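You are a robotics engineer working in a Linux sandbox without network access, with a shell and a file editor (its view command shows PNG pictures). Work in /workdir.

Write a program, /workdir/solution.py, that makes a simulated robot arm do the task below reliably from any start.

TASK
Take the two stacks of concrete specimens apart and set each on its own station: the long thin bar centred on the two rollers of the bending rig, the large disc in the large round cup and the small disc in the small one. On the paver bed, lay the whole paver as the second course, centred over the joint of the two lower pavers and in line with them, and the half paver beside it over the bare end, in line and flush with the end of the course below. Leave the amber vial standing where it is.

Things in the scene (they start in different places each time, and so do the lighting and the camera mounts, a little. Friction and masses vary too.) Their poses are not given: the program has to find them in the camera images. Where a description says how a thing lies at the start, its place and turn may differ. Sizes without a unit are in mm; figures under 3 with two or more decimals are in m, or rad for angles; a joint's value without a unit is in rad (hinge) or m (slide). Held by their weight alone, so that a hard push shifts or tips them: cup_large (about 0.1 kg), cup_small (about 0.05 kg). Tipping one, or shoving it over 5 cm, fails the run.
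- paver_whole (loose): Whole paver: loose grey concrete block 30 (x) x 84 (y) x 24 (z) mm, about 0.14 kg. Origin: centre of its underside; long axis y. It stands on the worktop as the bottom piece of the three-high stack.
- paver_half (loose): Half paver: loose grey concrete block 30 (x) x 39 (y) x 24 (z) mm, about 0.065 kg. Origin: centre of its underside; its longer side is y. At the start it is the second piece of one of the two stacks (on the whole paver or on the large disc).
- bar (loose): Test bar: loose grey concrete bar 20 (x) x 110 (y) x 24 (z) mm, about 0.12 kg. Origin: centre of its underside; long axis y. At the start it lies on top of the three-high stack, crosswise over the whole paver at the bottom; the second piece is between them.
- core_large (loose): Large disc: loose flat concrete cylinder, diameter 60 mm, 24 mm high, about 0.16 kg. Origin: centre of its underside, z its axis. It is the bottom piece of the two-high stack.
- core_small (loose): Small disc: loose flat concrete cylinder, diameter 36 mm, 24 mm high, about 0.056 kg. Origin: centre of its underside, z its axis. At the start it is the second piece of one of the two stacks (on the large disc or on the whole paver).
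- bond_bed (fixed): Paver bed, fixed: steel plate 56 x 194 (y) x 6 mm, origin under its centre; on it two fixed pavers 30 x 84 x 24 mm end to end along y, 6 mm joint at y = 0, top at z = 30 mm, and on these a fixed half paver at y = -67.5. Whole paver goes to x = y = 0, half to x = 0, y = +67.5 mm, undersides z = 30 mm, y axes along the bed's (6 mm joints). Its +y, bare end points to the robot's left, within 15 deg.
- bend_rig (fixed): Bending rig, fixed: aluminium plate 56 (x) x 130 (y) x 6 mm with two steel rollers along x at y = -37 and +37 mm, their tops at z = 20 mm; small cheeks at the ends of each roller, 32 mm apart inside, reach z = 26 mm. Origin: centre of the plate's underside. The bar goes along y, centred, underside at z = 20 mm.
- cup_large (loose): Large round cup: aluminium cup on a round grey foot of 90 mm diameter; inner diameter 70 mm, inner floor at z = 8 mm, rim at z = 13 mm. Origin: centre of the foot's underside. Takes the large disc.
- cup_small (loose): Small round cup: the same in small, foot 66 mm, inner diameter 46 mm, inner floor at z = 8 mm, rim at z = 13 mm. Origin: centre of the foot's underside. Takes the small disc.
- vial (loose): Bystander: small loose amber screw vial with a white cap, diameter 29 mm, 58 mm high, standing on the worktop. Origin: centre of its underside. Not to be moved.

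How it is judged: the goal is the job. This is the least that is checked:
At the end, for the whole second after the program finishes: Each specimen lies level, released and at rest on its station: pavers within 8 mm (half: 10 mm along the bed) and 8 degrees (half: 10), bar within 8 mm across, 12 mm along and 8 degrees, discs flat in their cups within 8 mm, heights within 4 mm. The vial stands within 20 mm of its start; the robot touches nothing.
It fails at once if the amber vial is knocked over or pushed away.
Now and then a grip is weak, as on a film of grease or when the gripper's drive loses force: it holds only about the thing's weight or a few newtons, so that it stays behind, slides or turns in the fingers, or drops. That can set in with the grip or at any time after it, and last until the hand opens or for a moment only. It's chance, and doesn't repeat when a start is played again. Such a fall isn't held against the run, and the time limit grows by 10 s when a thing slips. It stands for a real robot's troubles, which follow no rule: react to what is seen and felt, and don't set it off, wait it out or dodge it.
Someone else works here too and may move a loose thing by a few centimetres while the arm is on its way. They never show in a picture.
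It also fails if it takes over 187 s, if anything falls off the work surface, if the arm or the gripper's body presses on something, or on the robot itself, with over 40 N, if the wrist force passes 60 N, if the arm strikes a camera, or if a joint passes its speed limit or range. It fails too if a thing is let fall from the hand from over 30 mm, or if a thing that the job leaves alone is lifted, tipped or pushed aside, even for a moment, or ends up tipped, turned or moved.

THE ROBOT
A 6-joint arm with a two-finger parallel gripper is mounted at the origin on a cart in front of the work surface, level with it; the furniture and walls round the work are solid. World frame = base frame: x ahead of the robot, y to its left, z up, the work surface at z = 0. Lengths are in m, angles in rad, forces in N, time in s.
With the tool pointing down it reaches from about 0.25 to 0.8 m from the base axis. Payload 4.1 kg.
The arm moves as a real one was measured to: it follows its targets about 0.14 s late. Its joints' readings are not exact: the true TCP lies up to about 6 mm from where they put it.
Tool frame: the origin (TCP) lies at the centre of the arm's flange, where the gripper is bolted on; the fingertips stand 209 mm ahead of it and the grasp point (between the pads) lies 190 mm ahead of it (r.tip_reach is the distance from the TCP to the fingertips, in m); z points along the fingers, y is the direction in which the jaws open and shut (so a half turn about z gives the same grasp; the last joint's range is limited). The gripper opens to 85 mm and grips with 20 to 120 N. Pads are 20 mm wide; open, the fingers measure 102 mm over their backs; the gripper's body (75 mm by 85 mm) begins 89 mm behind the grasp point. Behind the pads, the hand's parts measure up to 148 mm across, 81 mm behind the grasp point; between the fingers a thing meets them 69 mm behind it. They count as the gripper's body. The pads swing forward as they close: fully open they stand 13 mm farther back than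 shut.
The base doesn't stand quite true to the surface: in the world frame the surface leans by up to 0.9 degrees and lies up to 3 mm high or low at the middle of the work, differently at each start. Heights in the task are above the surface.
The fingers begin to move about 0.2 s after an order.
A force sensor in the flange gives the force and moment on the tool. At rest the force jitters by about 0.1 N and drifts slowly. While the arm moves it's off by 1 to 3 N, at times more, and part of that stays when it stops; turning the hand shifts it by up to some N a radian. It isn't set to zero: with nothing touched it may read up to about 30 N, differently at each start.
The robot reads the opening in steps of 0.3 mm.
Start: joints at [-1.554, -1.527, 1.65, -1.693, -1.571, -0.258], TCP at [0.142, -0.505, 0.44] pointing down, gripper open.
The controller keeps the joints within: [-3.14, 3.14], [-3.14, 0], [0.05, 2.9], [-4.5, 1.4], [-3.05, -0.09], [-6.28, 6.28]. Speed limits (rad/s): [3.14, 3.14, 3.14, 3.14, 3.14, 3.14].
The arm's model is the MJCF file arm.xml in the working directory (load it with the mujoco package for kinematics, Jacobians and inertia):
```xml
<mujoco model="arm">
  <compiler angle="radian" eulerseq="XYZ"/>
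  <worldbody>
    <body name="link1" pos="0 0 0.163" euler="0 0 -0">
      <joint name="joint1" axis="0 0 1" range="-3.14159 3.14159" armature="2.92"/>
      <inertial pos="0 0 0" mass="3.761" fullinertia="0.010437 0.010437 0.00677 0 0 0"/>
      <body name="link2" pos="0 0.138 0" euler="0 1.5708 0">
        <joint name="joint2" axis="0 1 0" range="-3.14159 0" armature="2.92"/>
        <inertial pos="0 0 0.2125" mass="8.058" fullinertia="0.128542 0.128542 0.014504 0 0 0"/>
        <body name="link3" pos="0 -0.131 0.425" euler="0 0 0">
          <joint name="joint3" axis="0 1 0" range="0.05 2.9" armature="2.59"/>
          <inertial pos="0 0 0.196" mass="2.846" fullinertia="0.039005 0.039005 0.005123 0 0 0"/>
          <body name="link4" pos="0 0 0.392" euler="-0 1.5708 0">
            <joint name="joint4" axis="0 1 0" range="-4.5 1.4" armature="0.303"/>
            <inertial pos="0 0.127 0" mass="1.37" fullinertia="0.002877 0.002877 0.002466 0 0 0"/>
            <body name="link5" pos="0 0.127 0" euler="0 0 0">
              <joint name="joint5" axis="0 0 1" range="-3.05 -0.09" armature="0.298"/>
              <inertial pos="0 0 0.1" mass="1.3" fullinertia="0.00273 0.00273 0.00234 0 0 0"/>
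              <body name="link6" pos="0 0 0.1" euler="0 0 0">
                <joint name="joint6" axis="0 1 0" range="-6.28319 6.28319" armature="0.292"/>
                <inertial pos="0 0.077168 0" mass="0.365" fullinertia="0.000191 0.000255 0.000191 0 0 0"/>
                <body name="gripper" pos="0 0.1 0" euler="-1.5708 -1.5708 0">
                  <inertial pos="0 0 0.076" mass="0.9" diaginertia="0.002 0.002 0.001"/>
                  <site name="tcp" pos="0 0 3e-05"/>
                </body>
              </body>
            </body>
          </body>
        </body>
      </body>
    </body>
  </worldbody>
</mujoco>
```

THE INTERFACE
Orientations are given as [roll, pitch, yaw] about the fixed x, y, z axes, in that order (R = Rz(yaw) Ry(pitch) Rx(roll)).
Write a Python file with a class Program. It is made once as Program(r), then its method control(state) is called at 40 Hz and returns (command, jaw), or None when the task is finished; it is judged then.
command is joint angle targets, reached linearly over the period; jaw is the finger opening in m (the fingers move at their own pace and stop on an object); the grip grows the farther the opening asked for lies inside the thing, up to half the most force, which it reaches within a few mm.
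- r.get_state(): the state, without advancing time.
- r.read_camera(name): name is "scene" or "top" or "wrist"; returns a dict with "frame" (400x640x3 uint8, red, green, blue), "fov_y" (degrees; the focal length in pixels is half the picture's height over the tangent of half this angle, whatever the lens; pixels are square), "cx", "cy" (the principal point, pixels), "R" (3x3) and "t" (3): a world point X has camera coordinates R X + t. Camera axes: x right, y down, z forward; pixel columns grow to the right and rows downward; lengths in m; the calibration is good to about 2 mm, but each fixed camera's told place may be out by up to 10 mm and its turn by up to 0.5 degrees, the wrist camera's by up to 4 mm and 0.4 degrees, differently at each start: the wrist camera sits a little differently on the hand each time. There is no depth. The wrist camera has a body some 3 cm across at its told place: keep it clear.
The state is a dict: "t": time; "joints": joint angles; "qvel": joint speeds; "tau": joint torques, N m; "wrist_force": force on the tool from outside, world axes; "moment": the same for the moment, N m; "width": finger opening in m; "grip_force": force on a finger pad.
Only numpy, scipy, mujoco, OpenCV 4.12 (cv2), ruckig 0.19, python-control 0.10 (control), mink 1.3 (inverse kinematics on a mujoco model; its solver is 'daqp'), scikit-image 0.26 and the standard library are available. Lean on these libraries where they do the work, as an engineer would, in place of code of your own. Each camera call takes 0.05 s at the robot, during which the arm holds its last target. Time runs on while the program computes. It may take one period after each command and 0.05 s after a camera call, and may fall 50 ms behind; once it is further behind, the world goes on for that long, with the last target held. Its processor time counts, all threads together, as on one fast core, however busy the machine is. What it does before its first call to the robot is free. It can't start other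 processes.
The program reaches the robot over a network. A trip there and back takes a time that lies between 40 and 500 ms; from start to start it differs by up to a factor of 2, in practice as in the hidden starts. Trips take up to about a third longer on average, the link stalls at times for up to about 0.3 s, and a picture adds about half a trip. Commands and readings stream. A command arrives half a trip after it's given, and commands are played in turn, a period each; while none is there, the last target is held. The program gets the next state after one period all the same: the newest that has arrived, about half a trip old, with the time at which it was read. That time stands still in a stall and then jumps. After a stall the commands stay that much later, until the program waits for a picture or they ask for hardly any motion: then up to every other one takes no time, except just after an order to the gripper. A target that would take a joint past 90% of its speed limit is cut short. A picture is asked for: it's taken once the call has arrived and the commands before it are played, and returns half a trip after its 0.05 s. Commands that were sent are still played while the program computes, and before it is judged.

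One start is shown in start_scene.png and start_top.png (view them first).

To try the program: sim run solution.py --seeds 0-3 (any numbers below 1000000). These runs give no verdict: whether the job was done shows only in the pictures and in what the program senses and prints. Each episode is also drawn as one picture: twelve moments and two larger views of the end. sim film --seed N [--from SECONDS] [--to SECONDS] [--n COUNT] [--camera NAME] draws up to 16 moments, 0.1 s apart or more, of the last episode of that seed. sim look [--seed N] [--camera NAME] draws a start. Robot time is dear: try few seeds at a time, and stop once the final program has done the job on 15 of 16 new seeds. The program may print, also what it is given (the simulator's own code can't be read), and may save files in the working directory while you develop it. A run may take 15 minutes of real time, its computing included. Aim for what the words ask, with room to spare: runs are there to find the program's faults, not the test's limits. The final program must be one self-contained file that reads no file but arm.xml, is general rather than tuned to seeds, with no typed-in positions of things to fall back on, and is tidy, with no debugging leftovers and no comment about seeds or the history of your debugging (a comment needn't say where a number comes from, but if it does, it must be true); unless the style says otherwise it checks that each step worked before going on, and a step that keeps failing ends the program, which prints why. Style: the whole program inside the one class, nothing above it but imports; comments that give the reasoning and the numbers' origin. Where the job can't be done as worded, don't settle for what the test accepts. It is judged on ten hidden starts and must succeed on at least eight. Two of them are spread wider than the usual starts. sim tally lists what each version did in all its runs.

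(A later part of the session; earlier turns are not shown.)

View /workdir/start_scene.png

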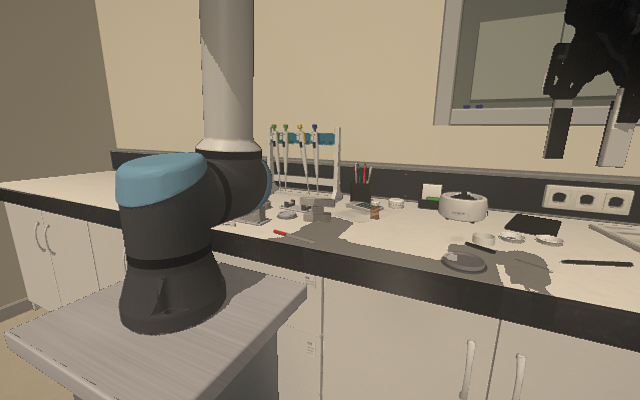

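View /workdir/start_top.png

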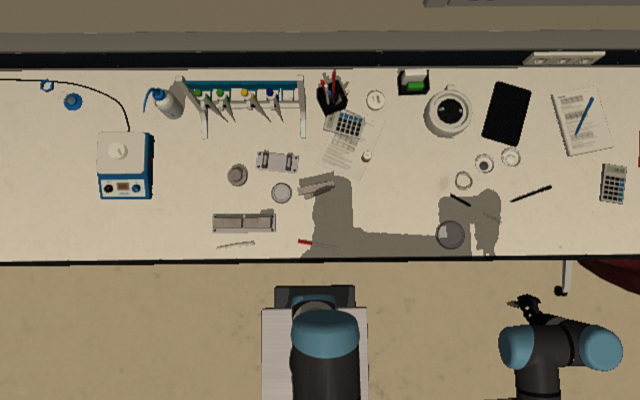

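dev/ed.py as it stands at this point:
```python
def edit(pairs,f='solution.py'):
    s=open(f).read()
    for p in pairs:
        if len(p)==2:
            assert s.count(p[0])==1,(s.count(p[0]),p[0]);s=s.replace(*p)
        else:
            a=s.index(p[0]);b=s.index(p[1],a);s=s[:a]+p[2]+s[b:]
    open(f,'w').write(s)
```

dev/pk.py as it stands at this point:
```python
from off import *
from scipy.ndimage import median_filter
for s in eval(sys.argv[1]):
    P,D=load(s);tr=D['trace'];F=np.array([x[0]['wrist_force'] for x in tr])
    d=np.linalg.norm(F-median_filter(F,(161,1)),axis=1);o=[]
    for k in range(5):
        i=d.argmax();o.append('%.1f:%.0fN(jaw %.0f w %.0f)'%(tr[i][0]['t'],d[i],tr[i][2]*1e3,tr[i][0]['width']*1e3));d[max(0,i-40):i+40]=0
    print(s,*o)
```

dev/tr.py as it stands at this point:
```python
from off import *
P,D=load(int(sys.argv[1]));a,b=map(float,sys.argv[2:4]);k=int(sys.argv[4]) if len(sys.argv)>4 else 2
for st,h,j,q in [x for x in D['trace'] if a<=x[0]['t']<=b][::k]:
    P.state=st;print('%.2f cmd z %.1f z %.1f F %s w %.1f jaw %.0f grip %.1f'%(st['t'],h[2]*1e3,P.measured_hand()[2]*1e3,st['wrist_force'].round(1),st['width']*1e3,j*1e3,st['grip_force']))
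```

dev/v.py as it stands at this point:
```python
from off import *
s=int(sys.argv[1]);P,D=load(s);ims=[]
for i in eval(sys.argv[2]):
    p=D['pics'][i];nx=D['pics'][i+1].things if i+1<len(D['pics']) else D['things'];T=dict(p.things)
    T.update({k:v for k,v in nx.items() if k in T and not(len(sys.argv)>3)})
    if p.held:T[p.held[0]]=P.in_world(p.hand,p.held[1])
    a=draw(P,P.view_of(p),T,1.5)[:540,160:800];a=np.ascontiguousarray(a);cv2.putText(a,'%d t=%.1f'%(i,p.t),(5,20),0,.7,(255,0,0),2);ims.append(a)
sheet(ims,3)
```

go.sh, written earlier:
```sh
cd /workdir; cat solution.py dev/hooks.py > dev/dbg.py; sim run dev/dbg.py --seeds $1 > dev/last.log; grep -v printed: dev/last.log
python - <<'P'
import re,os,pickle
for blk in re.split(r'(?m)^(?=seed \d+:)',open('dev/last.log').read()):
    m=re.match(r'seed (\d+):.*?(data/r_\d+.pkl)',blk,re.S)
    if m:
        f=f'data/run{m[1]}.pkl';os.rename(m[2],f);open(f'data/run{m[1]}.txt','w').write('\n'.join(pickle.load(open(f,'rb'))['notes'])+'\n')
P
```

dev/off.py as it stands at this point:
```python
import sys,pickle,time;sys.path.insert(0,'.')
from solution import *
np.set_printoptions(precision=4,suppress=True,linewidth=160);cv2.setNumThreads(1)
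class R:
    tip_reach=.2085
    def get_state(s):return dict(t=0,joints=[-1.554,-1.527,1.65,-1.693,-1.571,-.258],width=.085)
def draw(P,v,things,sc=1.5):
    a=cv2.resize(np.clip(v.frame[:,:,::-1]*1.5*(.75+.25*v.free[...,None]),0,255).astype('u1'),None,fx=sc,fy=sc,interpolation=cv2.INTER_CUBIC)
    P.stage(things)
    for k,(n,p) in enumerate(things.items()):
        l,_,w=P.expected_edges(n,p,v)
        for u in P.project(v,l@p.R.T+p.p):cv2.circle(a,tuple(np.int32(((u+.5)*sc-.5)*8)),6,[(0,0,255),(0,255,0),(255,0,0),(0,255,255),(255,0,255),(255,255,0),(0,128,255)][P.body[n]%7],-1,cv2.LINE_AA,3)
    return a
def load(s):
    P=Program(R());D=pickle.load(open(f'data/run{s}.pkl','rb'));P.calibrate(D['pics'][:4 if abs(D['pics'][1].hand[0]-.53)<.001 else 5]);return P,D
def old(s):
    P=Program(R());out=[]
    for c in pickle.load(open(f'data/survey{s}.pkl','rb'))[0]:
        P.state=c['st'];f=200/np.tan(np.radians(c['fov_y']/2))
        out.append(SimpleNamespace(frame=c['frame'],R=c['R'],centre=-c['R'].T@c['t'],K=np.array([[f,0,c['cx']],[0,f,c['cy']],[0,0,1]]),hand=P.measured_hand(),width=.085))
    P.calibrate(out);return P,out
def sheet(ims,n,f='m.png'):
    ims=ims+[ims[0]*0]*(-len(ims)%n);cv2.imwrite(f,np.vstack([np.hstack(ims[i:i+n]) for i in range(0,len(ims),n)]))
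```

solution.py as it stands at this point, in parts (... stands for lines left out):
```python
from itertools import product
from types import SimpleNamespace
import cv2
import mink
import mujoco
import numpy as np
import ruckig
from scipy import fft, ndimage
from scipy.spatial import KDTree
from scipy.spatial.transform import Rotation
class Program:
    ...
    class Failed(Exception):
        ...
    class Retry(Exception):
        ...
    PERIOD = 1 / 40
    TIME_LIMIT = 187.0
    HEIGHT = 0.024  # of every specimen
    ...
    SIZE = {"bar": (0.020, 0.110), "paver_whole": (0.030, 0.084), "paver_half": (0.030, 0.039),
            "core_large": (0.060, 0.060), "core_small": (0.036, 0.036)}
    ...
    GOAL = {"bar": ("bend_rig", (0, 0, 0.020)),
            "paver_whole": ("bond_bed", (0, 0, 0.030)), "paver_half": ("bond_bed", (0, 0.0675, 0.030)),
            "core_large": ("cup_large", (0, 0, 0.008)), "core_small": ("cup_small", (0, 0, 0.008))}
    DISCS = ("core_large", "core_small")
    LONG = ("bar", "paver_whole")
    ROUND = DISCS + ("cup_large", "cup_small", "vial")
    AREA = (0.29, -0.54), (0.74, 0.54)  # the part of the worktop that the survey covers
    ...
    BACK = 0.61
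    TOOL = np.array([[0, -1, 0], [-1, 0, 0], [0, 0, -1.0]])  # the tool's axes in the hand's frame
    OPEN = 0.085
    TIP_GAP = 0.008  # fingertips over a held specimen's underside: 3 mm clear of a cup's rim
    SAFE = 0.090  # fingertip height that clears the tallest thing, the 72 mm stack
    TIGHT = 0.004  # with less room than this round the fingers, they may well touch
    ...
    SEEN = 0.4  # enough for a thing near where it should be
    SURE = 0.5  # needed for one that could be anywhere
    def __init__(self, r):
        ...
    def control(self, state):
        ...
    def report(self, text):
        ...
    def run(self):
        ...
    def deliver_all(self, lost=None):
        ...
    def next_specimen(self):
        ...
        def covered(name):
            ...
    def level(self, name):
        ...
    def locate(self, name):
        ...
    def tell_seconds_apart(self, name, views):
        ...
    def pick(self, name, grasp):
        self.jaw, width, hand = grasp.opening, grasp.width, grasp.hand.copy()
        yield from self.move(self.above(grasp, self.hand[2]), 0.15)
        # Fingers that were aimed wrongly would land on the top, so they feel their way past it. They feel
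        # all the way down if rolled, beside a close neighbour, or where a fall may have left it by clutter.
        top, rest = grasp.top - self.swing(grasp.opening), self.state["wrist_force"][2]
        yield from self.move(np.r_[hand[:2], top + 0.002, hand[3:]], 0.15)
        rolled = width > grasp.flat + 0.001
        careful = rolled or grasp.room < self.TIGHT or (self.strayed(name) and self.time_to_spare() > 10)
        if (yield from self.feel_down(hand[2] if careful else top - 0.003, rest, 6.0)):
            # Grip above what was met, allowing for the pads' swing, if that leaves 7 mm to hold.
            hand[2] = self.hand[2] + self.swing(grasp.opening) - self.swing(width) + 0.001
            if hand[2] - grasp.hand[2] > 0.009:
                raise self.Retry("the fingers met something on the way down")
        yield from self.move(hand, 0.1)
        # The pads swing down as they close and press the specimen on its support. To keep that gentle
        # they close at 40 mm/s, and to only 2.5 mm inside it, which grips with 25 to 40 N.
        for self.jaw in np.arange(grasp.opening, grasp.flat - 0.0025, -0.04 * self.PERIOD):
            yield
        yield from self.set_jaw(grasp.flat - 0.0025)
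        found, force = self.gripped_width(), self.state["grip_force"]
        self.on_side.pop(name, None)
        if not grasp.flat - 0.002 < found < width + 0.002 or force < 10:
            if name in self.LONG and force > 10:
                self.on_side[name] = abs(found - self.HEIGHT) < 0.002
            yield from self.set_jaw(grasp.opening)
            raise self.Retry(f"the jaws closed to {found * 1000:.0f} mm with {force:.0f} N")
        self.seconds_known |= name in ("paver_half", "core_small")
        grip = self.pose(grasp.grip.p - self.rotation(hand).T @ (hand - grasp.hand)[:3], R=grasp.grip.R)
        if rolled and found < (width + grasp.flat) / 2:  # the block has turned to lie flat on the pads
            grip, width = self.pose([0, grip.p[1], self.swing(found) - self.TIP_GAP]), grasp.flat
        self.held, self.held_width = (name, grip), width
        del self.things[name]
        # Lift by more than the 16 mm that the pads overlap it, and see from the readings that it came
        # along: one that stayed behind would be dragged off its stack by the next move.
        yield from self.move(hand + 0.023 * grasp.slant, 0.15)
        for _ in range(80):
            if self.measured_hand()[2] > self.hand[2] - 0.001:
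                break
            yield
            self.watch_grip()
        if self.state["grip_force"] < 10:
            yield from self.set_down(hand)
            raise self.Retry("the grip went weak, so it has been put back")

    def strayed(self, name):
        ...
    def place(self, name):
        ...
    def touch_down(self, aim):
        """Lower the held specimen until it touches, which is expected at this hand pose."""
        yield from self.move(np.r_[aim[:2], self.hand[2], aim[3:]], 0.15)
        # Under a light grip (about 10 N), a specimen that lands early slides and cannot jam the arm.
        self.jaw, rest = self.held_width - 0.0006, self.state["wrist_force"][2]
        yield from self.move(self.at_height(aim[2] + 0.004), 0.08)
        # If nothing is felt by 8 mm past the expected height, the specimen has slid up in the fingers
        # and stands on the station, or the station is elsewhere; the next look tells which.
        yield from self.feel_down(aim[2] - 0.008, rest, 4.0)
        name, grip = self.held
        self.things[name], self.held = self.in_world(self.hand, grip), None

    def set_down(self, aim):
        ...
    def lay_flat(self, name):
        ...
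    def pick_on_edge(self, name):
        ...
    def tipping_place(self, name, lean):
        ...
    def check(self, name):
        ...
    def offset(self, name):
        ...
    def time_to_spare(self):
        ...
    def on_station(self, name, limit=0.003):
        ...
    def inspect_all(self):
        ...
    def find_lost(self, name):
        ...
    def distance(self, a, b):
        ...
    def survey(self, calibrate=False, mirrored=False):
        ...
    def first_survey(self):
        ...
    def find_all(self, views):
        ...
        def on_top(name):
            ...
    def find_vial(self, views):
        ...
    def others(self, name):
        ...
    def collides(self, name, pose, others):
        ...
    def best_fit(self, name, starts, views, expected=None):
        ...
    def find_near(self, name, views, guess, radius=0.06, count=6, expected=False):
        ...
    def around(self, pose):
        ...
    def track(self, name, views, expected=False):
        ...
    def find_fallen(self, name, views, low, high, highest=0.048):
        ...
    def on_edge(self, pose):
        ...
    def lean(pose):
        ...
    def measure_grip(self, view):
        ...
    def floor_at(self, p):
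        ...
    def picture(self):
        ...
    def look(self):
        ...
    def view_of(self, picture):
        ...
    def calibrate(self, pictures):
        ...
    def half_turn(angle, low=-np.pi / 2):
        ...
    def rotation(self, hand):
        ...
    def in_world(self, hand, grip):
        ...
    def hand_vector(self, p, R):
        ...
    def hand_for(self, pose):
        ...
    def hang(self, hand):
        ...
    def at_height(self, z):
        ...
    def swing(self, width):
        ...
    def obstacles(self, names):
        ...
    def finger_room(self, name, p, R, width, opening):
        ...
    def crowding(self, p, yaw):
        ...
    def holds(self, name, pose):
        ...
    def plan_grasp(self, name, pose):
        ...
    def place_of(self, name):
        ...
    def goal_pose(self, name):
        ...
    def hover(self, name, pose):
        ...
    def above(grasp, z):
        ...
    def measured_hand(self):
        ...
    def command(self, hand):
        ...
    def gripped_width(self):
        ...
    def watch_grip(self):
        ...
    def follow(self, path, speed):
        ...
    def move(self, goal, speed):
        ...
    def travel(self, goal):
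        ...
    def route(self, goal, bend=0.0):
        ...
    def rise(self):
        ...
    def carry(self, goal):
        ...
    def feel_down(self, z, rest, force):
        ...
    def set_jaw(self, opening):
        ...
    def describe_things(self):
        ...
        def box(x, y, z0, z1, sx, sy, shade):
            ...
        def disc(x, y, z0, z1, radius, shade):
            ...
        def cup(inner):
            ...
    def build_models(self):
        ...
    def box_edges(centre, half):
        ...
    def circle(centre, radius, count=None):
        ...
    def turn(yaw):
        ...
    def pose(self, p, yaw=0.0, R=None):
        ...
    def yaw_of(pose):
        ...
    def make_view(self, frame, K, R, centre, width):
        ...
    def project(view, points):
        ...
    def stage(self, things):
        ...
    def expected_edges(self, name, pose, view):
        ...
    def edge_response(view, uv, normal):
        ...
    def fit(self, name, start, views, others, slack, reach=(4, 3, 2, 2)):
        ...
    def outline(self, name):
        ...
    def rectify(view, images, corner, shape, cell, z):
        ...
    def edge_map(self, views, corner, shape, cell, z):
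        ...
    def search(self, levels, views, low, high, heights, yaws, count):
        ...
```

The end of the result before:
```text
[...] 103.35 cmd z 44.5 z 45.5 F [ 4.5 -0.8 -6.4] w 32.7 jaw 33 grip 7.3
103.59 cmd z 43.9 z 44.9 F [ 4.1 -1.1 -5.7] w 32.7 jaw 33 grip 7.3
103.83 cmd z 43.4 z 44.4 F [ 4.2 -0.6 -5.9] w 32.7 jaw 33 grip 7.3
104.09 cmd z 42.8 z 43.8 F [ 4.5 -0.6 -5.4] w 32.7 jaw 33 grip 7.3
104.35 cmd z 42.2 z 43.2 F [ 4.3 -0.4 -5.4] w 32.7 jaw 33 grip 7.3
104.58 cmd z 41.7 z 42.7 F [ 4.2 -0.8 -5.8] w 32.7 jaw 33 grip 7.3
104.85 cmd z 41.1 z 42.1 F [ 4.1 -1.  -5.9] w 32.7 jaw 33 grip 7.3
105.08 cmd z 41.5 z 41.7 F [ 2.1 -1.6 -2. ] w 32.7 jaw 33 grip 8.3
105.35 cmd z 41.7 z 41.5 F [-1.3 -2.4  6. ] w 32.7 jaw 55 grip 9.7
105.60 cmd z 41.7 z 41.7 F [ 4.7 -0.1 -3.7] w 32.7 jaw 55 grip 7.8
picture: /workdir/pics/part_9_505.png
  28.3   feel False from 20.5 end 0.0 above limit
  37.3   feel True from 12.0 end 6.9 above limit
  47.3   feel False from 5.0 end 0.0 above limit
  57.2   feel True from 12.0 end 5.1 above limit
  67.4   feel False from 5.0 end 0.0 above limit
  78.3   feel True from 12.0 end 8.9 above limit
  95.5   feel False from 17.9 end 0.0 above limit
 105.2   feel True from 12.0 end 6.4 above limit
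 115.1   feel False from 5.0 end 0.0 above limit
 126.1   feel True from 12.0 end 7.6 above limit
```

```bash
cd /workdir; cat > dev/e93.py <<'E'
import sys;sys.path.insert(0,'dev')
from ed import edit
edit([("""        if rolled and found < (width + grasp.flat) / 2:  # the block has turned to lie flat on the pads
""","""        if rolled and found < grasp.flat + 0.001:  # the block has turned to lie flat on the pads
"""),("rolled = width > grasp.flat + 0.001","rolled = width > grasp.flat")])
E
python dev/e93.py; for s in 665 725 678; do bash dev/go.sh $s dev/wid.py; done
```

```text
seed 665: ran (128.0 s, 7.09 s of it while the program computed)
  peaks (forces smoothed over 0.04 s; joint_speed as a share of its limit): {'wrist_N': 15.3, 'joint_speed': 0.57}; upsets: ['cup_large was moved 22 mm at 25.9 s']
      24.2 s    grip bar at x 0.456 roll 0.0: planned 20.0 flat 20.0 found 20.0 F 28 held 20.0
      27.4 s    before touch x 0.482 width 20.0
      31.6 s  bar lies 0.4 mm and 0.6 deg from its place
      42.4 s    grip paver_half at x 0.457 roll 0.0: planned 39.0 flat 39.0 found 39.2 F 31 held 39.0
      45.4 s    before touch x 0.632 width 39.2
      50.7 s  paver_half lies 1.5 mm and 0.5 deg from its place
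      61.6 s    grip core_small at x 0.493 roll 0.0: planned 36.0 flat 36.0 found 35.5 F 22 held 36.0
      64.9 s    before touch x 0.504 width 35.5
      71.6 s  core_small lies 0.7 mm and 0.0 deg from its place
      82.1 s    grip paver_whole at x 0.456 roll 0.0: planned 30.0 flat 30.0 found 29.9 F 30 held 30.0
      85.1 s    before touch x 0.618 width 29.9
      91.4 s  paver_whole lies 0.8 mm and 0.1 deg from its place
     101.8 s    grip core_large at x 0.491 roll 0.0: planned 60.0 flat 60.0 found 59.6 F 25 held 60.0
     104.8 s  cup_large has moved
     107.5 s    before touch x 0.584 width 59.6
     124.6 s  finished: all five specimens seen on their stations
    data/r_69335075.pkl
seed 665 drawn, picture: /workdir/pics/film_92_665.png
1 run
seed 725: ran (135.57 s, 7.08 s of it while the program computed)
  peaks (forces smoothed over 0.04 s; joint_speed as a share of its limit): {'wrist_N': 20.19, 'joint_speed': 0.56}; upsets: ['cup_large was moved 18 mm at 59.5 s']
      29.3 s    grip bar at x 0.396 roll 17.4: planned 23.9 flat 20.0 found 21.5 F 46 held 23.9
      32.9 s    before touch x 0.653 width 21.5
      38.4 s  bar lies 1.4 mm and 0.3 deg from its place
      48.7 s    grip paver_half at x 0.395 roll 0.0: planned 30.0 flat 30.0 found 29.9 F 30 held 30.0
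      51.9 s    before touch x 0.503 width 29.9
      58.4 s  paver_half lies 0.6 mm and 0.1 deg from its place
      68.6 s    grip core_small at x 0.683 roll 0.0: planned 36.0 flat 36.0 found 35.6 F 23 held 36.0
      73.0 s    before touch x 0.532 width 35.6
      79.5 s  core_small lies 1.5 mm and 0.0 deg from its place
      89.9 s    grip paver_whole at x 0.394 roll 0.0: planned 30.0 flat 30.0 found 29.9 F 29 held 30.0
      93.8 s    before touch x 0.514 width 29.9
     100.6 s  paver_whole lies 0.7 mm and 0.1 deg from its place
     111.0 s    grip core_large at x 0.685 roll 0.0: planned 60.0 flat 60.0 found 59.5 F 23 held 60.0
     114.9 s  cup_large has moved
     116.3 s    before touch x 0.530 width 59.5
     132.0 s  finished: all five specimens seen on their stations
    data/r_74644742.pkl
seed 725 drawn, picture: /workdir/pics/film_93_725.png
1 run
seed 678: ran (131.44 s, 7.26 s of it while the program computed)
  peaks (forces smoothed over 0.04 s; joint_speed as a share of its limit): {'wrist_N': 31.24, 'joint_speed': 0.45}
      23.6 s    grip bar at x 0.500 roll 0.0: planned 20.0 flat 20.0 found 20.1 F 20 held 20.0
      25.7 s    before touch x 0.533 width 20.1
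      31.3 s  bar lies 0.2 mm and 0.4 deg from its place
      41.4 s    grip paver_half at x 0.499 roll 0.0: planned 30.0 flat 30.0 found 29.9 F 30 held 30.0
      44.6 s    before touch x 0.404 width 29.9
      50.9 s  paver_half lies 0.6 mm and 0.2 deg from its place
      61.9 s    grip core_small at x 0.537 roll 0.0: planned 36.0 flat 36.0 found 35.7 F 24 held 36.0
      65.6 s    before touch x 0.572 width 35.7
      71.9 s  core_small lies 2.2 mm and 0.0 deg from its place
      82.0 s    grip paver_whole at x 0.501 roll 0.0: planned 30.0 flat 30.0 found 29.9 F 30 held 30.0
      85.1 s    before touch x 0.409 width 29.9
      92.1 s  paver_whole lies 0.4 mm and 0.1 deg from its place
     103.0 s    grip core_large at x 0.537 roll 0.0: planned 60.0 flat 60.0 found 59.7 F 26 held 60.0
     108.3 s    before touch x 0.696 width 59.7
     113.7 s  core_large: not set down truly
     128.1 s  finished: all five specimens seen on their stations
    data/r_67729604.pkl
seed 678 drawn, picture: /workdir/pics/film_94_678.png
1 run
```

```bash
cd /workdir; tail -24 data/run678.txt; python dev/pk.py '[678]'; python dev/tr.py 678 108 113.7 8; python dev/v.py 678 '[23,24,25,26]'
```

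View /workdir/m.png

```text
  92.1   track paver_whole [20] sc 0.66 d [-0.4  0.2 -0.8] yaw 3.9
  92.1 s  paver_whole lies 0.4 mm and 0.1 deg from its place
  94.8   track core_large [21] sc 0.88 d [ 1.   1.4 -3.8] yaw -0.0
  96.5   track core_large [21, 22] sc 0.87 d [-0.9 -0.8  2.4] yaw -0.0
 100.4   feel False from 5.0 end 0.0 above limit
 103.0 s    grip core_large at x 0.537 roll 0.0: planned 60.0 flat 60.0 found 59.7 F 26 held 60.0
 108.3   track cup_large [23] sc 0.75 d [1.5 1.6 1.2] yaw -0.0
 108.3 s    before touch x 0.696 width 59.7
 111.2   feel True from 12.0 end 7.8 above limit
 113.7   track cup_large [24] sc 0.80 d [0.1 0.1 0.1] yaw -0.0
 113.7   track core_large [24] sc 0.81 d [-3.   0.1 -0.7] yaw -90.0
 113.7 s  core_large: not set down truly
 117.9 s  core_large lies 2.2 mm and 0.0 deg from its place
 128.1   track bend_rig [27, 28, 29, 30, 31] sc 0.79 d [-1.1 -1.   2.4] yaw 5.5
 128.1   track bar [27, 28, 29, 30, 31] sc 0.81 d [-1.  -0.4  0.4] yaw 5.3
 128.1   track bond_bed [27, 28, 29, 30, 31] sc 0.74 d [-1.4 -0.2 -2. ] yaw 4.0
 128.1   track paver_whole [27, 28, 29, 30, 31] sc 0.80 d [-0.9 -0.5  0.1] yaw 4.1
 128.1   track bond_bed [27, 28, 29, 30, 31] sc 0.74 d [-0.   0.1 -0.2] yaw 4.0
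 128.1   track paver_half [27, 28, 29, 30, 31] sc 0.83 d [-0.9 -0.7  0. ] yaw 4.6
 128.1   track cup_large [27, 28, 29, 30, 31] sc 0.88 d [-0.7 -0.7 -1.8] yaw 0.0
 128.1   track core_large [27, 28, 29, 30, 31] sc 0.77 d [-2.2 -0.5  2.8] yaw -0.0
 128.1   track cup_small [27, 28, 29, 30, 31] sc 0.89 d [-0.7 -0.9  0.6] yaw -0.0
 128.1   track core_small [27, 28, 29, 30, 31] sc 0.82 d [-1.  -2.6  3.5] yaw 0.0
 128.1 s  finished: all five specimens seen on their stations
678 109.2:26N(jaw 59 w 58) 90.0:19N(jaw 52 w 29) 48.8:18N(jaw 52 w 29) 111.4:16N(jaw 82 w 59) 69.6:11N(jaw 58 w 35)
108.31 cmd z 60.4 z 59.3 F [-6.  -5.6  2.1] w 58.0 jaw 57 grip 25.9
108.61 cmd z 60.4 z 59.3 F [-5.8 -5.7  1.9] w 58.0 jaw 57 grip 25.9
108.81 cmd z 52.4 z 59.3 F [-6.1 -5.7  1.9] w 58.0 jaw 59 grip 26.0
109.00 cmd z 36.4 z 58.8 F [-21.6 -11.7   7.1] w 58.0 jaw 59 grip 26.8
109.20 cmd z 23.1 z 55.6 F [-11.7  -9.2   5.8] w 59.3 jaw 59 grip 9.3
109.38 cmd z 22.6 z 43.4 F [-12.3  -6.5   5.4] w 59.3 jaw 59 grip 9.0
109.60 cmd z 22.6 z 27.1 F [-8.2 -5.1  4.7] w 59.3 jaw 59 grip 8.8
109.79 cmd z 21.1 z 22.1 F [-5.7 -4.3  4.1] w 59.3 jaw 59 grip 8.6
110.00 cmd z 20.8 z 21.8 F [-5.8 -4.5  4.1] w 59.3 jaw 59 grip 8.6
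110.20 cmd z 20.2 z 21.2 F [-5.5 -4.3  3.4] w 59.3 jaw 59 grip 8.6
110.39 cmd z 19.2 z 20.2 F [-5.  -4.3  3.2] w 59.3 jaw 59 grip 8.6
110.60 cmd z 18.9 z 19.9 F [-4.6 -4.   2.9] w 59.3 jaw 59 grip 8.6
110.79 cmd z 17.9 z 18.9 F [-3.5 -3.6  2.9] w 59.3 jaw 59 grip 8.5
111.01 cmd z 17.5 z 18.5 F [-5.6 -4.   5.1] w 59.3 jaw 59 grip 8.8
111.18 cmd z 18.4 z 18.1 F [-9.7 -4.  10.4] w 59.3 jaw 59 grip 10.1
111.40 cmd z 18.4 z 17.9 F [-14.6  -4.4  16.2] w 59.3 jaw 82 grip 11.9
111.59 cmd z 18.4 z 18.0 F [-8.8 -4.2  8.7] w 59.3 jaw 82 grip 11.2
111.80 cmd z 18.4 z 18.2 F [ 2.7 -2.6  4.2] w 64.1 jaw 82 grip 0.0
112.01 cmd z 18.4 z 18.4 F [ 2.5 -2.8  3.8] w 81.8 jaw 82 grip 0.0
112.18 cmd z 25.4 z 18.4 F [ 2.5 -2.7  3.8] w 81.8 jaw 82 grip 0.0
112.41 cmd z 54.1 z 18.4 F [ 2.6 -2.7  3.9] w 81.8 jaw 82 grip 0.0
112.60 cmd z 83.6 z 20.4 F [ 1.9 -2.7  2.3] w 81.8 jaw 82 grip 0.0
112.80 cmd z 93.6 z 40.8 F [ 2.  -3.2  2.8] w 81.8 jaw 82 grip 0.0
113.00 cmd z 93.6 z 70.1 F [ 2.7 -2.3  2.5] w 81.8 jaw 82 grip 0.0
```

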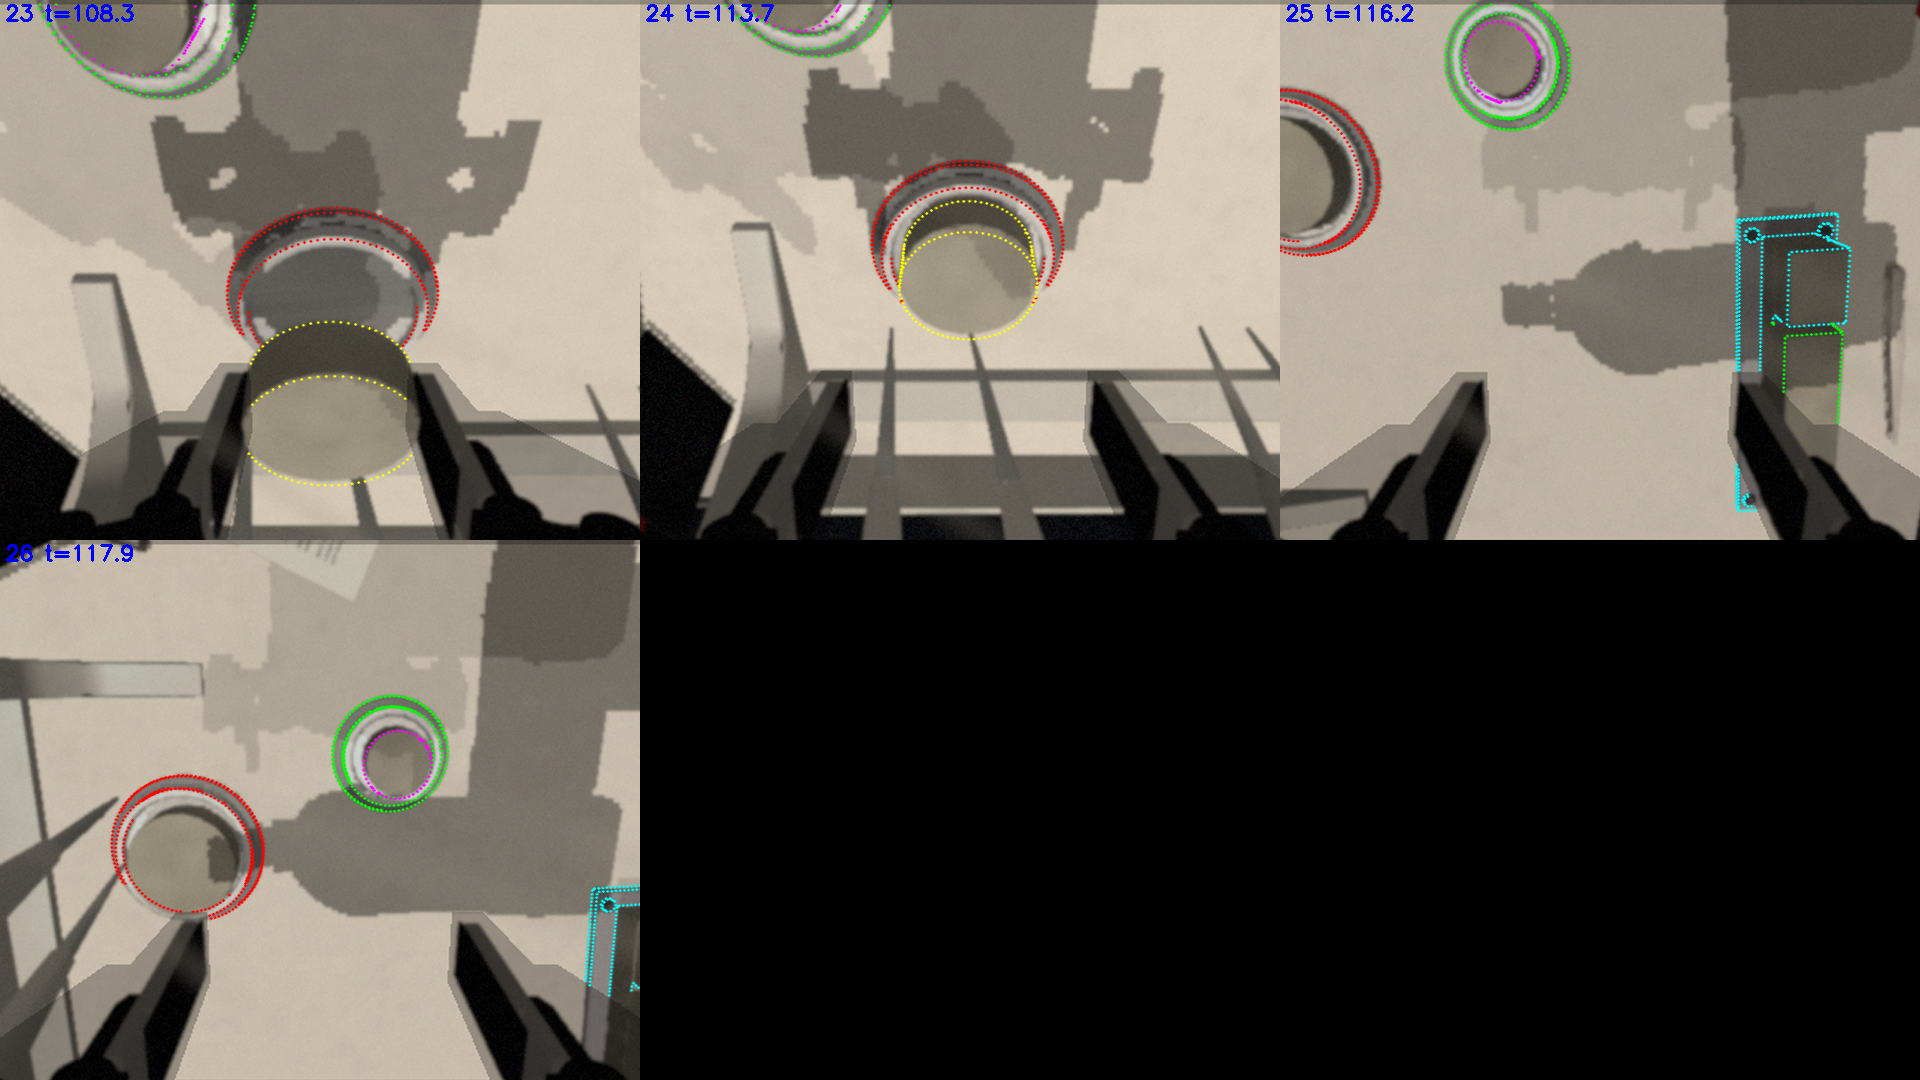

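```bash
cd /workdir; sed -n '/def pick(self/,/def strayed/p' solution.py; awk 'length>120' solution.py; python -m pyflakes solution.py 2>&1 | head; wc -l solution.py; cp solution.py dev/v5.py; md5sum solution.py; sim run solution.py --seeds 800-803 | tee dev/g1.log
```

```text
    def pick(self, name, grasp):
        self.jaw, width, hand = grasp.opening, grasp.width, grasp.hand.copy()
        yield from self.move(self.above(grasp, self.hand[2]), 0.15)
        # Fingers that were aimed wrongly would land on the top, so they feel their way past it. They feel
        # all the way down if rolled, beside a close neighbour, or where a fall may have left it by clutter.
        top, rest = grasp.top - self.swing(grasp.opening), self.state["wrist_force"][2]
        yield from self.move(np.r_[hand[:2], top + 0.002, hand[3:]], 0.15)
        rolled = width > grasp.flat
        careful = rolled or grasp.room < self.TIGHT or (self.strayed(name) and self.time_to_spare() > 10)
        if (yield from self.feel_down(hand[2] if careful else top - 0.003, rest, 6.0)):
            # Grip above what was met, allowing for the pads' swing, if that leaves 7 mm to hold.
            hand[2] = self.hand[2] + self.swing(grasp.opening) - self.swing(width) + 0.001
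            if hand[2] - grasp.hand[2] > 0.009:
                raise self.Retry("the fingers met something on the way down")
        yield from self.move(hand, 0.1)
        # The pads swing down as they close and press the specimen on its support. To keep that gentle
        # they close at 40 mm/s, and to only 2.5 mm inside it, which grips with 25 to 40 N.
        for self.jaw in np.arange(grasp.opening, grasp.flat - 0.0025, -0.04 * self.PERIOD):
            yield
        yield from self.set_jaw(grasp.flat - 0.0025)
        found, force = self.gripped_width(), self.state["grip_force"]
        self.on_side.pop(name, None)
        if not grasp.flat - 0.002 < found < width + 0.002 or force < 10:
            if name in self.LONG and force > 10:
                self.on_side[name] = abs(found - self.HEIGHT) < 0.002
            yield from self.set_jaw(grasp.opening)
            raise self.Retry(f"the jaws closed to {found * 1000:.0f} mm with {force:.0f} N")
        self.seconds_known |= name in ("paver_half", "core_small")
        grip = self.pose(grasp.grip.p - self.rotation(hand).T @ (hand - grasp.hand)[:3], R=grasp.grip.R)
        if rolled and found < grasp.flat + 0.001:  # the block has turned to lie flat on the pads
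            grip, width = self.pose([0, grip.p[1], self.swing(found) - self.TIP_GAP]), grasp.flat
        self.held, self.held_width = (name, grip), width
        del self.things[name]
        # Lift by more than the 16 mm that the pads overlap it, and see from the readings that it came
        # along: one that stayed behind would be dragged off its stack by the next move.
        yield from self.move(hand + 0.023 * grasp.slant, 0.15)
        for _ in range(80):
            if self.measured_hand()[2] > self.hand[2] - 0.001:
                break
            yield
            self.watch_grip()
        if self.state["grip_force"] < 10:
            yield from self.set_down(hand)
            raise self.Retry("the grip went weak, so it has been put back")

    def strayed(self, name):
1251 solution.py
4e317f2066e69ebc19a035456c47d245  solution.py
seed 800: ran (148.28 s, 7.44 s of it while the program computed)
  peaks (forces smoothed over 0.04 s; joint_speed as a share of its limit): {'wrist_N': 25.13, 'joint_speed': 0.53}; upsets: ['cup_large was moved 15 mm at 14.1 s']
  printed:
      32.6 s  bar lies 0.6 mm and 0.3 deg from its place
      43.1 s  paver_half: it slipped out of the fingers
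      69.8 s  paver_half lies 0.4 mm and 0.6 deg from its place
      90.5 s  core_small lies 1.7 mm and 0.0 deg from its place
     113.6 s  paver_whole lies 1.0 mm and 0.0 deg from its place
     127.0 s  cup_large has moved
     135.1 s  core_large lies 1.0 mm and 0.0 deg from its place
     144.9 s  finished: all five specimens seen on their stations
seed 801: ran (131.81 s, 7.58 s of it while the program computed)
  peaks (forces smoothed over 0.04 s; joint_speed as a share of its limit): {'wrist_N': 22.66, 'joint_speed': 0.45}
  printed:
      34.6 s  bar lies 0.5 mm and 0.4 deg from its place
      55.4 s  paver_half lies 0.5 mm and 1.0 deg from its place
      75.1 s  core_small lies 1.7 mm and 0.0 deg from its place
      96.5 s  paver_whole lies 0.3 mm and 0.3 deg from its place
     113.5 s  core_large: it slipped out of the fingers
     117.8 s  core_large lies 0.2 mm and 0.0 deg from its place
     128.5 s  finished: all five specimens seen on their stations
seed 802: ran (132.19 s, 6.77 s of it while the program computed)
  peaks (forces smoothed over 0.04 s; joint_speed as a share of its limit): {'wrist_N': 15.88, 'joint_speed': 0.48}
  printed:
      33.8 s  bar lies 0.2 mm and 0.2 deg from its place
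      54.3 s  paver_half lies 0.2 mm and 0.1 deg from its place
      74.6 s  core_small lies 0.7 mm and 0.0 deg from its place
      96.2 s  paver_whole lies 0.4 mm and 0.1 deg from its place
     118.0 s  core_large lies 0.4 mm and 0.0 deg from its place
     129.1 s  finished: all five specimens seen on their stations
seed 803: ran (142.56 s, 7.53 s of it while the program computed)
  peaks (forces smoothed over 0.04 s; joint_speed as a share of its limit): {'wrist_N': 16.15, 'joint_speed': 0.55}; upsets: ['cup_large was moved 28 mm at 119.9 s']
  printed:
      31.1 s  bar lies 0.2 mm and 0.1 deg from its place
      51.9 s  paver_half lies 0.6 mm and 0.2 deg from its place
      72.5 s  core_small lies 0.3 mm and 0.0 deg from its place
      83.6 s  paver_whole: it slipped out of the fingers
     106.7 s  paver_whole lies 0.3 mm and 0.2 deg from its place
     121.9 s  cup_large has moved
     124.7 s  core_large: it slipped out of the fingers
     129.4 s  core_large lies 0.6 mm and 0.0 deg from its place
     139.3 s  finished: all five specimens seen on their stations
seed 800 drawn, picture: /workdir/pics/film_98_800.png
seed 801 drawn, picture: /workdir/pics/film_98_801.png
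seed 802 drawn, picture: /workdir/pics/film_98_802.png
seed 803 drawn, picture: /workdir/pics/film_98_803.png
4 run
```

```bash
cd /workdir; bash dev/go.sh 801 dev/wid.py; python - <<'E'
import pickle,glob,numpy as np
for f in sorted(glob.glob('data/run*.pkl')):
    T=pickle.load(open(f,'rb'))['trace'];o=[]
    for i in range(1,len(T)-60):
        if 0.0015<T[i][2]-T[i-1][2]<0.0025 and T[i][0]['grip_force']>12:
            g=[t[0]['grip_force'] for t in T[i+30:i+60]];o.append('%.0f:%.0f>%.1f'%(T[i][2]*1e3,T[i][0]['grip_force'],np.median(g)))
    if o:print(f[8:-4],*o)
E
```

```text
seed 801: ran (132.45 s, 6.92 s of it while the program computed)
  peaks (forces smoothed over 0.04 s; joint_speed as a share of its limit): {'wrist_N': 21.77, 'joint_speed': 0.4}
      24.8 s    grip bar at x 0.534 roll 0.0: planned 20.0 flat 20.0 found 20.0 F 29 held 20.0
      28.6 s    before touch x 0.496 width 20.0
      34.4 s  bar lies 0.5 mm and 0.3 deg from its place
      45.6 s    grip paver_half at x 0.535 roll 0.0: planned 30.0 flat 30.0 found 29.9 F 30 held 30.0
      47.8 s    before touch x 0.395 width 29.9
      54.9 s  paver_half lies 0.2 mm and 0.2 deg from its place
      65.5 s    grip core_small at x 0.482 roll 0.0: planned 36.0 flat 36.0 found 35.5 F 22 held 36.0
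      68.1 s    before touch x 0.471 width 35.5
      74.6 s  core_small lies 1.9 mm and 0.0 deg from its place
      85.3 s    grip paver_whole at x 0.535 roll 0.0: planned 30.0 flat 30.0 found 30.0 F 30 held 30.0
      87.9 s    before touch x 0.393 width 30.0
      96.0 s  paver_whole lies 1.2 mm and 1.3 deg from its place
     106.9 s    grip core_large at x 0.484 roll 0.0: planned 60.0 flat 60.0 found 59.7 F 26 held 60.0
     111.6 s    before touch x 0.590 width 59.7
     129.0 s  finished: all five specimens seen on their stations
    data/r_66953270.pkl
seed 801 drawn, picture: /workdir/pics/film_99_801.png
1 run
10 19:26>7.6 23:25>7.4 29:29>8.9 35:22>2.8 19:29>8.7 29:30>8.9 59:23>3.3
118 19:29>8.6 38:31>9.5
13 19:28>8.5 29:30>9.0 35:22>5.7 29:30>8.9 59:23>4.5
15 19:25>7.7 29:30>9.0 35:22>4.6 29:27>7.9 23:25>7.3 29:29>8.9 59:22>3.2
203 19:28>8.3 29:31>9.7 35:21>4.6 29:30>9.1 59:26>7.8
305 29:30>9.0 35:24>6.9 19:28>8.2 29:29>8.8 59:27>8.4
410 19:28>8.5 38:31>9.6 35:22>2.6 29:30>8.9 59:28>8.7
505 29:30>9.4 35:22>3.8 59:23>1.8
665 19:28>8.4 38:31>9.2 35:22>2.3 29:30>8.9 59:25>6.5
678 19:20>8.5 29:30>9.9 35:24>7.0 29:30>10.0 59:26>8.7
725 29:30>9.8 35:23>2.1 29:29>9.6 59:23>1.0
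801 19:29>9.1 29:30>9.7 35:22>5.3 29:30>9.9 59:26>6.9
```

```bash
cd /workdir; cat > dev/e94.py <<'E'
import sys;sys.path.insert(0,'dev')
from ed import edit
edit([("""        # Under a light grip (about 10 N), a specimen that lands early slides and cannot jam the arm.
        self.jaw, rest = self.held_width - 0.0006, self.state["wrist_force"][2]
""","""        # Under a light grip, a specimen that lands early slides and cannot jam the arm. The grip was
        # measured to fall by at most 12 N for each millimetre that the order opens, so this leaves 10 N.
        self.jaw += max(self.state["grip_force"] - 10, 0) * 0.001 / 12
        rest = self.state["wrist_force"][2]
"""),
("which grips with 25 to 40 N.","which grips with 20 to 30 N."),
("""        # they close at 40 mm/s, and to only 2.5 mm inside it, which grips with 20 to 30 N.""","""        # they close at 40 mm/s, and to only 2.5 mm inside it, which grips with 20 to 30 N (more if rolled).""")])
E
python dev/e94.py; awk 'length>120' solution.py
cat > dev/lg.py <<'E'
import pickle,sys,numpy as np
for s in sys.argv[1:]:
    T=pickle.load(open(f'data/run{s}.pkl','rb'))['trace'];o=[]
    for i in range(1,len(T)-60):
        if 0.0005<T[i][2]-T[i-1][2]<0.005 and T[i][0]['grip_force']>12:
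            g=[t[0]['grip_force'] for t in T[i+30:i+60]];o.append('%.0f:%.0f>%.1f'%(T[i][2]*1e3,T[i][0]['grip_force'],np.median(g)))
    print(s,*o)
E
bash dev/go.sh 652 dev/wid.py; python dev/lg.py 652; python dev/pk.py '[652]'; bash dev/go.sh 10 dev/side_bar.py; python dev/lg.py 10
```

```text
seed 652: ran (124.09 s, 6.54 s of it while the program computed)
  peaks (forces smoothed over 0.04 s; joint_speed as a share of its limit): {'wrist_N': 12.13, 'joint_speed': 0.57}
      25.7 s    grip bar at x 0.639 roll 6.6: planned 21.7 flat 20.0 found 20.3 F 34 held 20.0
      28.8 s    before touch x 0.421 width 20.3
      33.0 s  bar lies 1.2 mm and 0.1 deg from its place
      42.5 s    grip paver_half at x 0.638 roll 0.0: planned 39.0 flat 39.0 found 39.2 F 31 held 39.0
      46.2 s    before touch x 0.503 width 39.2
      51.9 s  paver_half lies 0.1 mm and 0.2 deg from its place
      62.0 s    grip core_small at x 0.625 roll 0.0: planned 36.0 flat 36.0 found 35.6 F 23 held 36.0
      65.3 s    before touch x 0.529 width 35.6
      71.4 s  core_small lies 0.2 mm and 0.0 deg from its place
      84.8 s    grip paver_whole at x 0.638 roll 6.4: planned 31.6 flat 30.0 found 30.6 F 35 held 30.0
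      88.7 s    before touch x 0.500 width 30.6
      92.8 s  paver_whole lies 1.1 mm and 0.5 deg from its place
     102.8 s    grip core_large at x 0.625 roll 0.0: planned 60.0 flat 60.0 found 59.7 F 25 held 60.0
     105.5 s    before touch x 0.488 width 59.7
     120.6 s  finished: all five specimens seen on their stations
    data/r_67335714.pkl
seed 652 drawn, picture: /workdir/pics/film_100_652.png
1 run
652 19:34>18.8 38:31>11.9 35:23>14.5 30:35>18.0 59:25>13.3
652 30.9:13N(jaw 42 w 19) 90.8:12N(jaw 52 w 30) 101.8:11N(jaw 57 w 58) 69.2:11N(jaw 58 w 35) 83.9:10N(jaw 28 w 29)
seed 10: ran (158.79 s, 8.19 s of it while the program computed)
  peaks (forces smoothed over 0.04 s; joint_speed as a share of its limit): {'wrist_N': 12.03, 'joint_speed': 0.56}
      30.8 s  bar: TEST on side
      50.3 s  bar: it stood on edge and has been tipped over
      72.0 s  paver_half lies 0.5 mm and 0.3 deg from its place
      88.5 s  core_small lies 1.5 mm and 0.0 deg from its place
     111.6 s  bar lies 0.6 mm and 0.5 deg from its place
     128.6 s  paver_whole lies 0.4 mm and 0.0 deg from its place
     155.2 s  finished: all five specimens seen on their stations
    data/r_67283406.pkl
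seed 10 drawn, picture: /workdir/pics/film_101_10.png
1 run
10 19:24>15.5 20:16>0.2 21:16>0.2 21:16>0.2 22:16>0.2 22:16>0.1 23:16>0.0 23:16>0.0 24:16>0.0 24:16>0.0 25:16>0.0 25:16>0.0 26:16>0.0 26:16>0.0 27:16>0.0 27:16>0.0 28:16>0.0 28:15>0.0 29:15>0.0 23:25>15.1 27:21>0.2 29:29>13.0 35:22>13.6 19:29>13.2 29:30>12.7 59:23>13.0
```

```bash
cd /workdir; cat > dev/e95.py <<'E'
import sys;sys.path.insert(0,'dev')
from ed import edit
edit([("""        if rolled and found < grasp.flat + 0.001:  # the block has turned to lie flat on the pads
""","""        # A block wedged in rolled jaws read up to 2.4 mm narrow; narrower still, it has turned to lie flat.
        if rolled and found < width - 0.003:
"""),("so this leaves 10 N.","so this leaves 10 N or more."),
("""        # Under a light grip, a specimen that lands early slides and cannot jam the arm. The grip was
        # measured to fall by at most 12 N for each millimetre that the order opens, so this leaves 10 N or more.""",
"""        # Under a light grip, a specimen that lands early slides and cannot jam the arm. The grip was measured
        # to fall by at most 12 N for each millimetre that the order opens, so this leaves 10 N or more.""")])
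E
python dev/e95.py; awk 'length>120' solution.py; cp solution.py dev/v6.py; md5sum solution.py; sim run solution.py --seeds 900-903 | tee dev/h1.log
```

```text
f9580c72f4dd7e16a962033a4fde6186  solution.py
seed 900: ran (127.77 s, 7.04 s of it while the program computed)
  peaks (forces smoothed over 0.04 s; joint_speed as a share of its limit): {'wrist_N': 16.4, 'joint_speed': 0.52}
  printed:
      33.1 s  bar lies 0.4 mm and 0.6 deg from its place
      53.0 s  paver_half lies 0.4 mm and 0.3 deg from its place
      74.3 s  core_small lies 0.7 mm and 0.0 deg from its place
      94.5 s  paver_whole lies 0.8 mm and 0.7 deg from its place
     114.6 s  core_large lies 0.3 mm and 0.0 deg from its place
     124.6 s  finished: all five specimens seen on their stations
seed 901: ran (117.88 s, 7.12 s of it while the program computed)
  peaks (forces smoothed over 0.04 s; joint_speed as a share of its limit): {'wrist_N': 14.82, 'joint_speed': 0.33}
  printed:
      30.7 s  bar lies 0.2 mm and 0.3 deg from its place
      49.6 s  paver_half lies 0.2 mm and 0.2 deg from its place
      66.5 s  core_small lies 1.0 mm and 0.0 deg from its place
      84.3 s  paver_whole lies 1.0 mm and 0.3 deg from its place
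     105.3 s  core_large lies 1.3 mm and 0.0 deg from its place
     114.7 s  finished: all five specimens seen on their stations
seed 902: ran (126.42 s, 6.98 s of it while the program computed)
  peaks (forces smoothed over 0.04 s; joint_speed as a share of its limit): {'wrist_N': 15.99, 'joint_speed': 0.42}; upsets: ['cup_large was moved 22 mm at 25.4 s']
  printed:
      32.3 s  bar lies 0.5 mm and 0.2 deg from its place
      53.5 s  paver_half lies 0.3 mm and 0.6 deg from its place
      71.3 s  core_small lies 1.3 mm and 0.0 deg from its place
      90.4 s  paver_whole lies 0.5 mm and 0.0 deg from its place
     105.7 s  cup_large has moved
     113.8 s  core_large lies 1.2 mm and 0.0 deg from its place
     123.3 s  finished: all five specimens seen on their stations
seed 903: ran (124.45 s, 7.0 s of it while the program computed)
  peaks (forces smoothed over 0.04 s; joint_speed as a share of its limit): {'wrist_N': 13.28, 'joint_speed': 0.46}
  printed:
      30.2 s  bar lies 0.2 mm and 0.0 deg from its place
      51.9 s  paver_half lies 0.4 mm and 0.1 deg from its place
      71.9 s  core_small lies 0.9 mm and 0.0 deg from its place
      92.5 s  paver_whole lies 0.2 mm and 0.4 deg from its place
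     111.9 s  core_large lies 0.3 mm and 0.0 deg from its place
     121.3 s  finished: all five specimens seen on their stations
seed 900 drawn, picture: /workdir/pics/film_105_900.png
seed 901 drawn, picture: /workdir/pics/film_105_901.png
seed 902 drawn, picture: /workdir/pics/film_105_902.png
seed 903 drawn, picture: /workdir/pics/film_105_903.png
4 run
```

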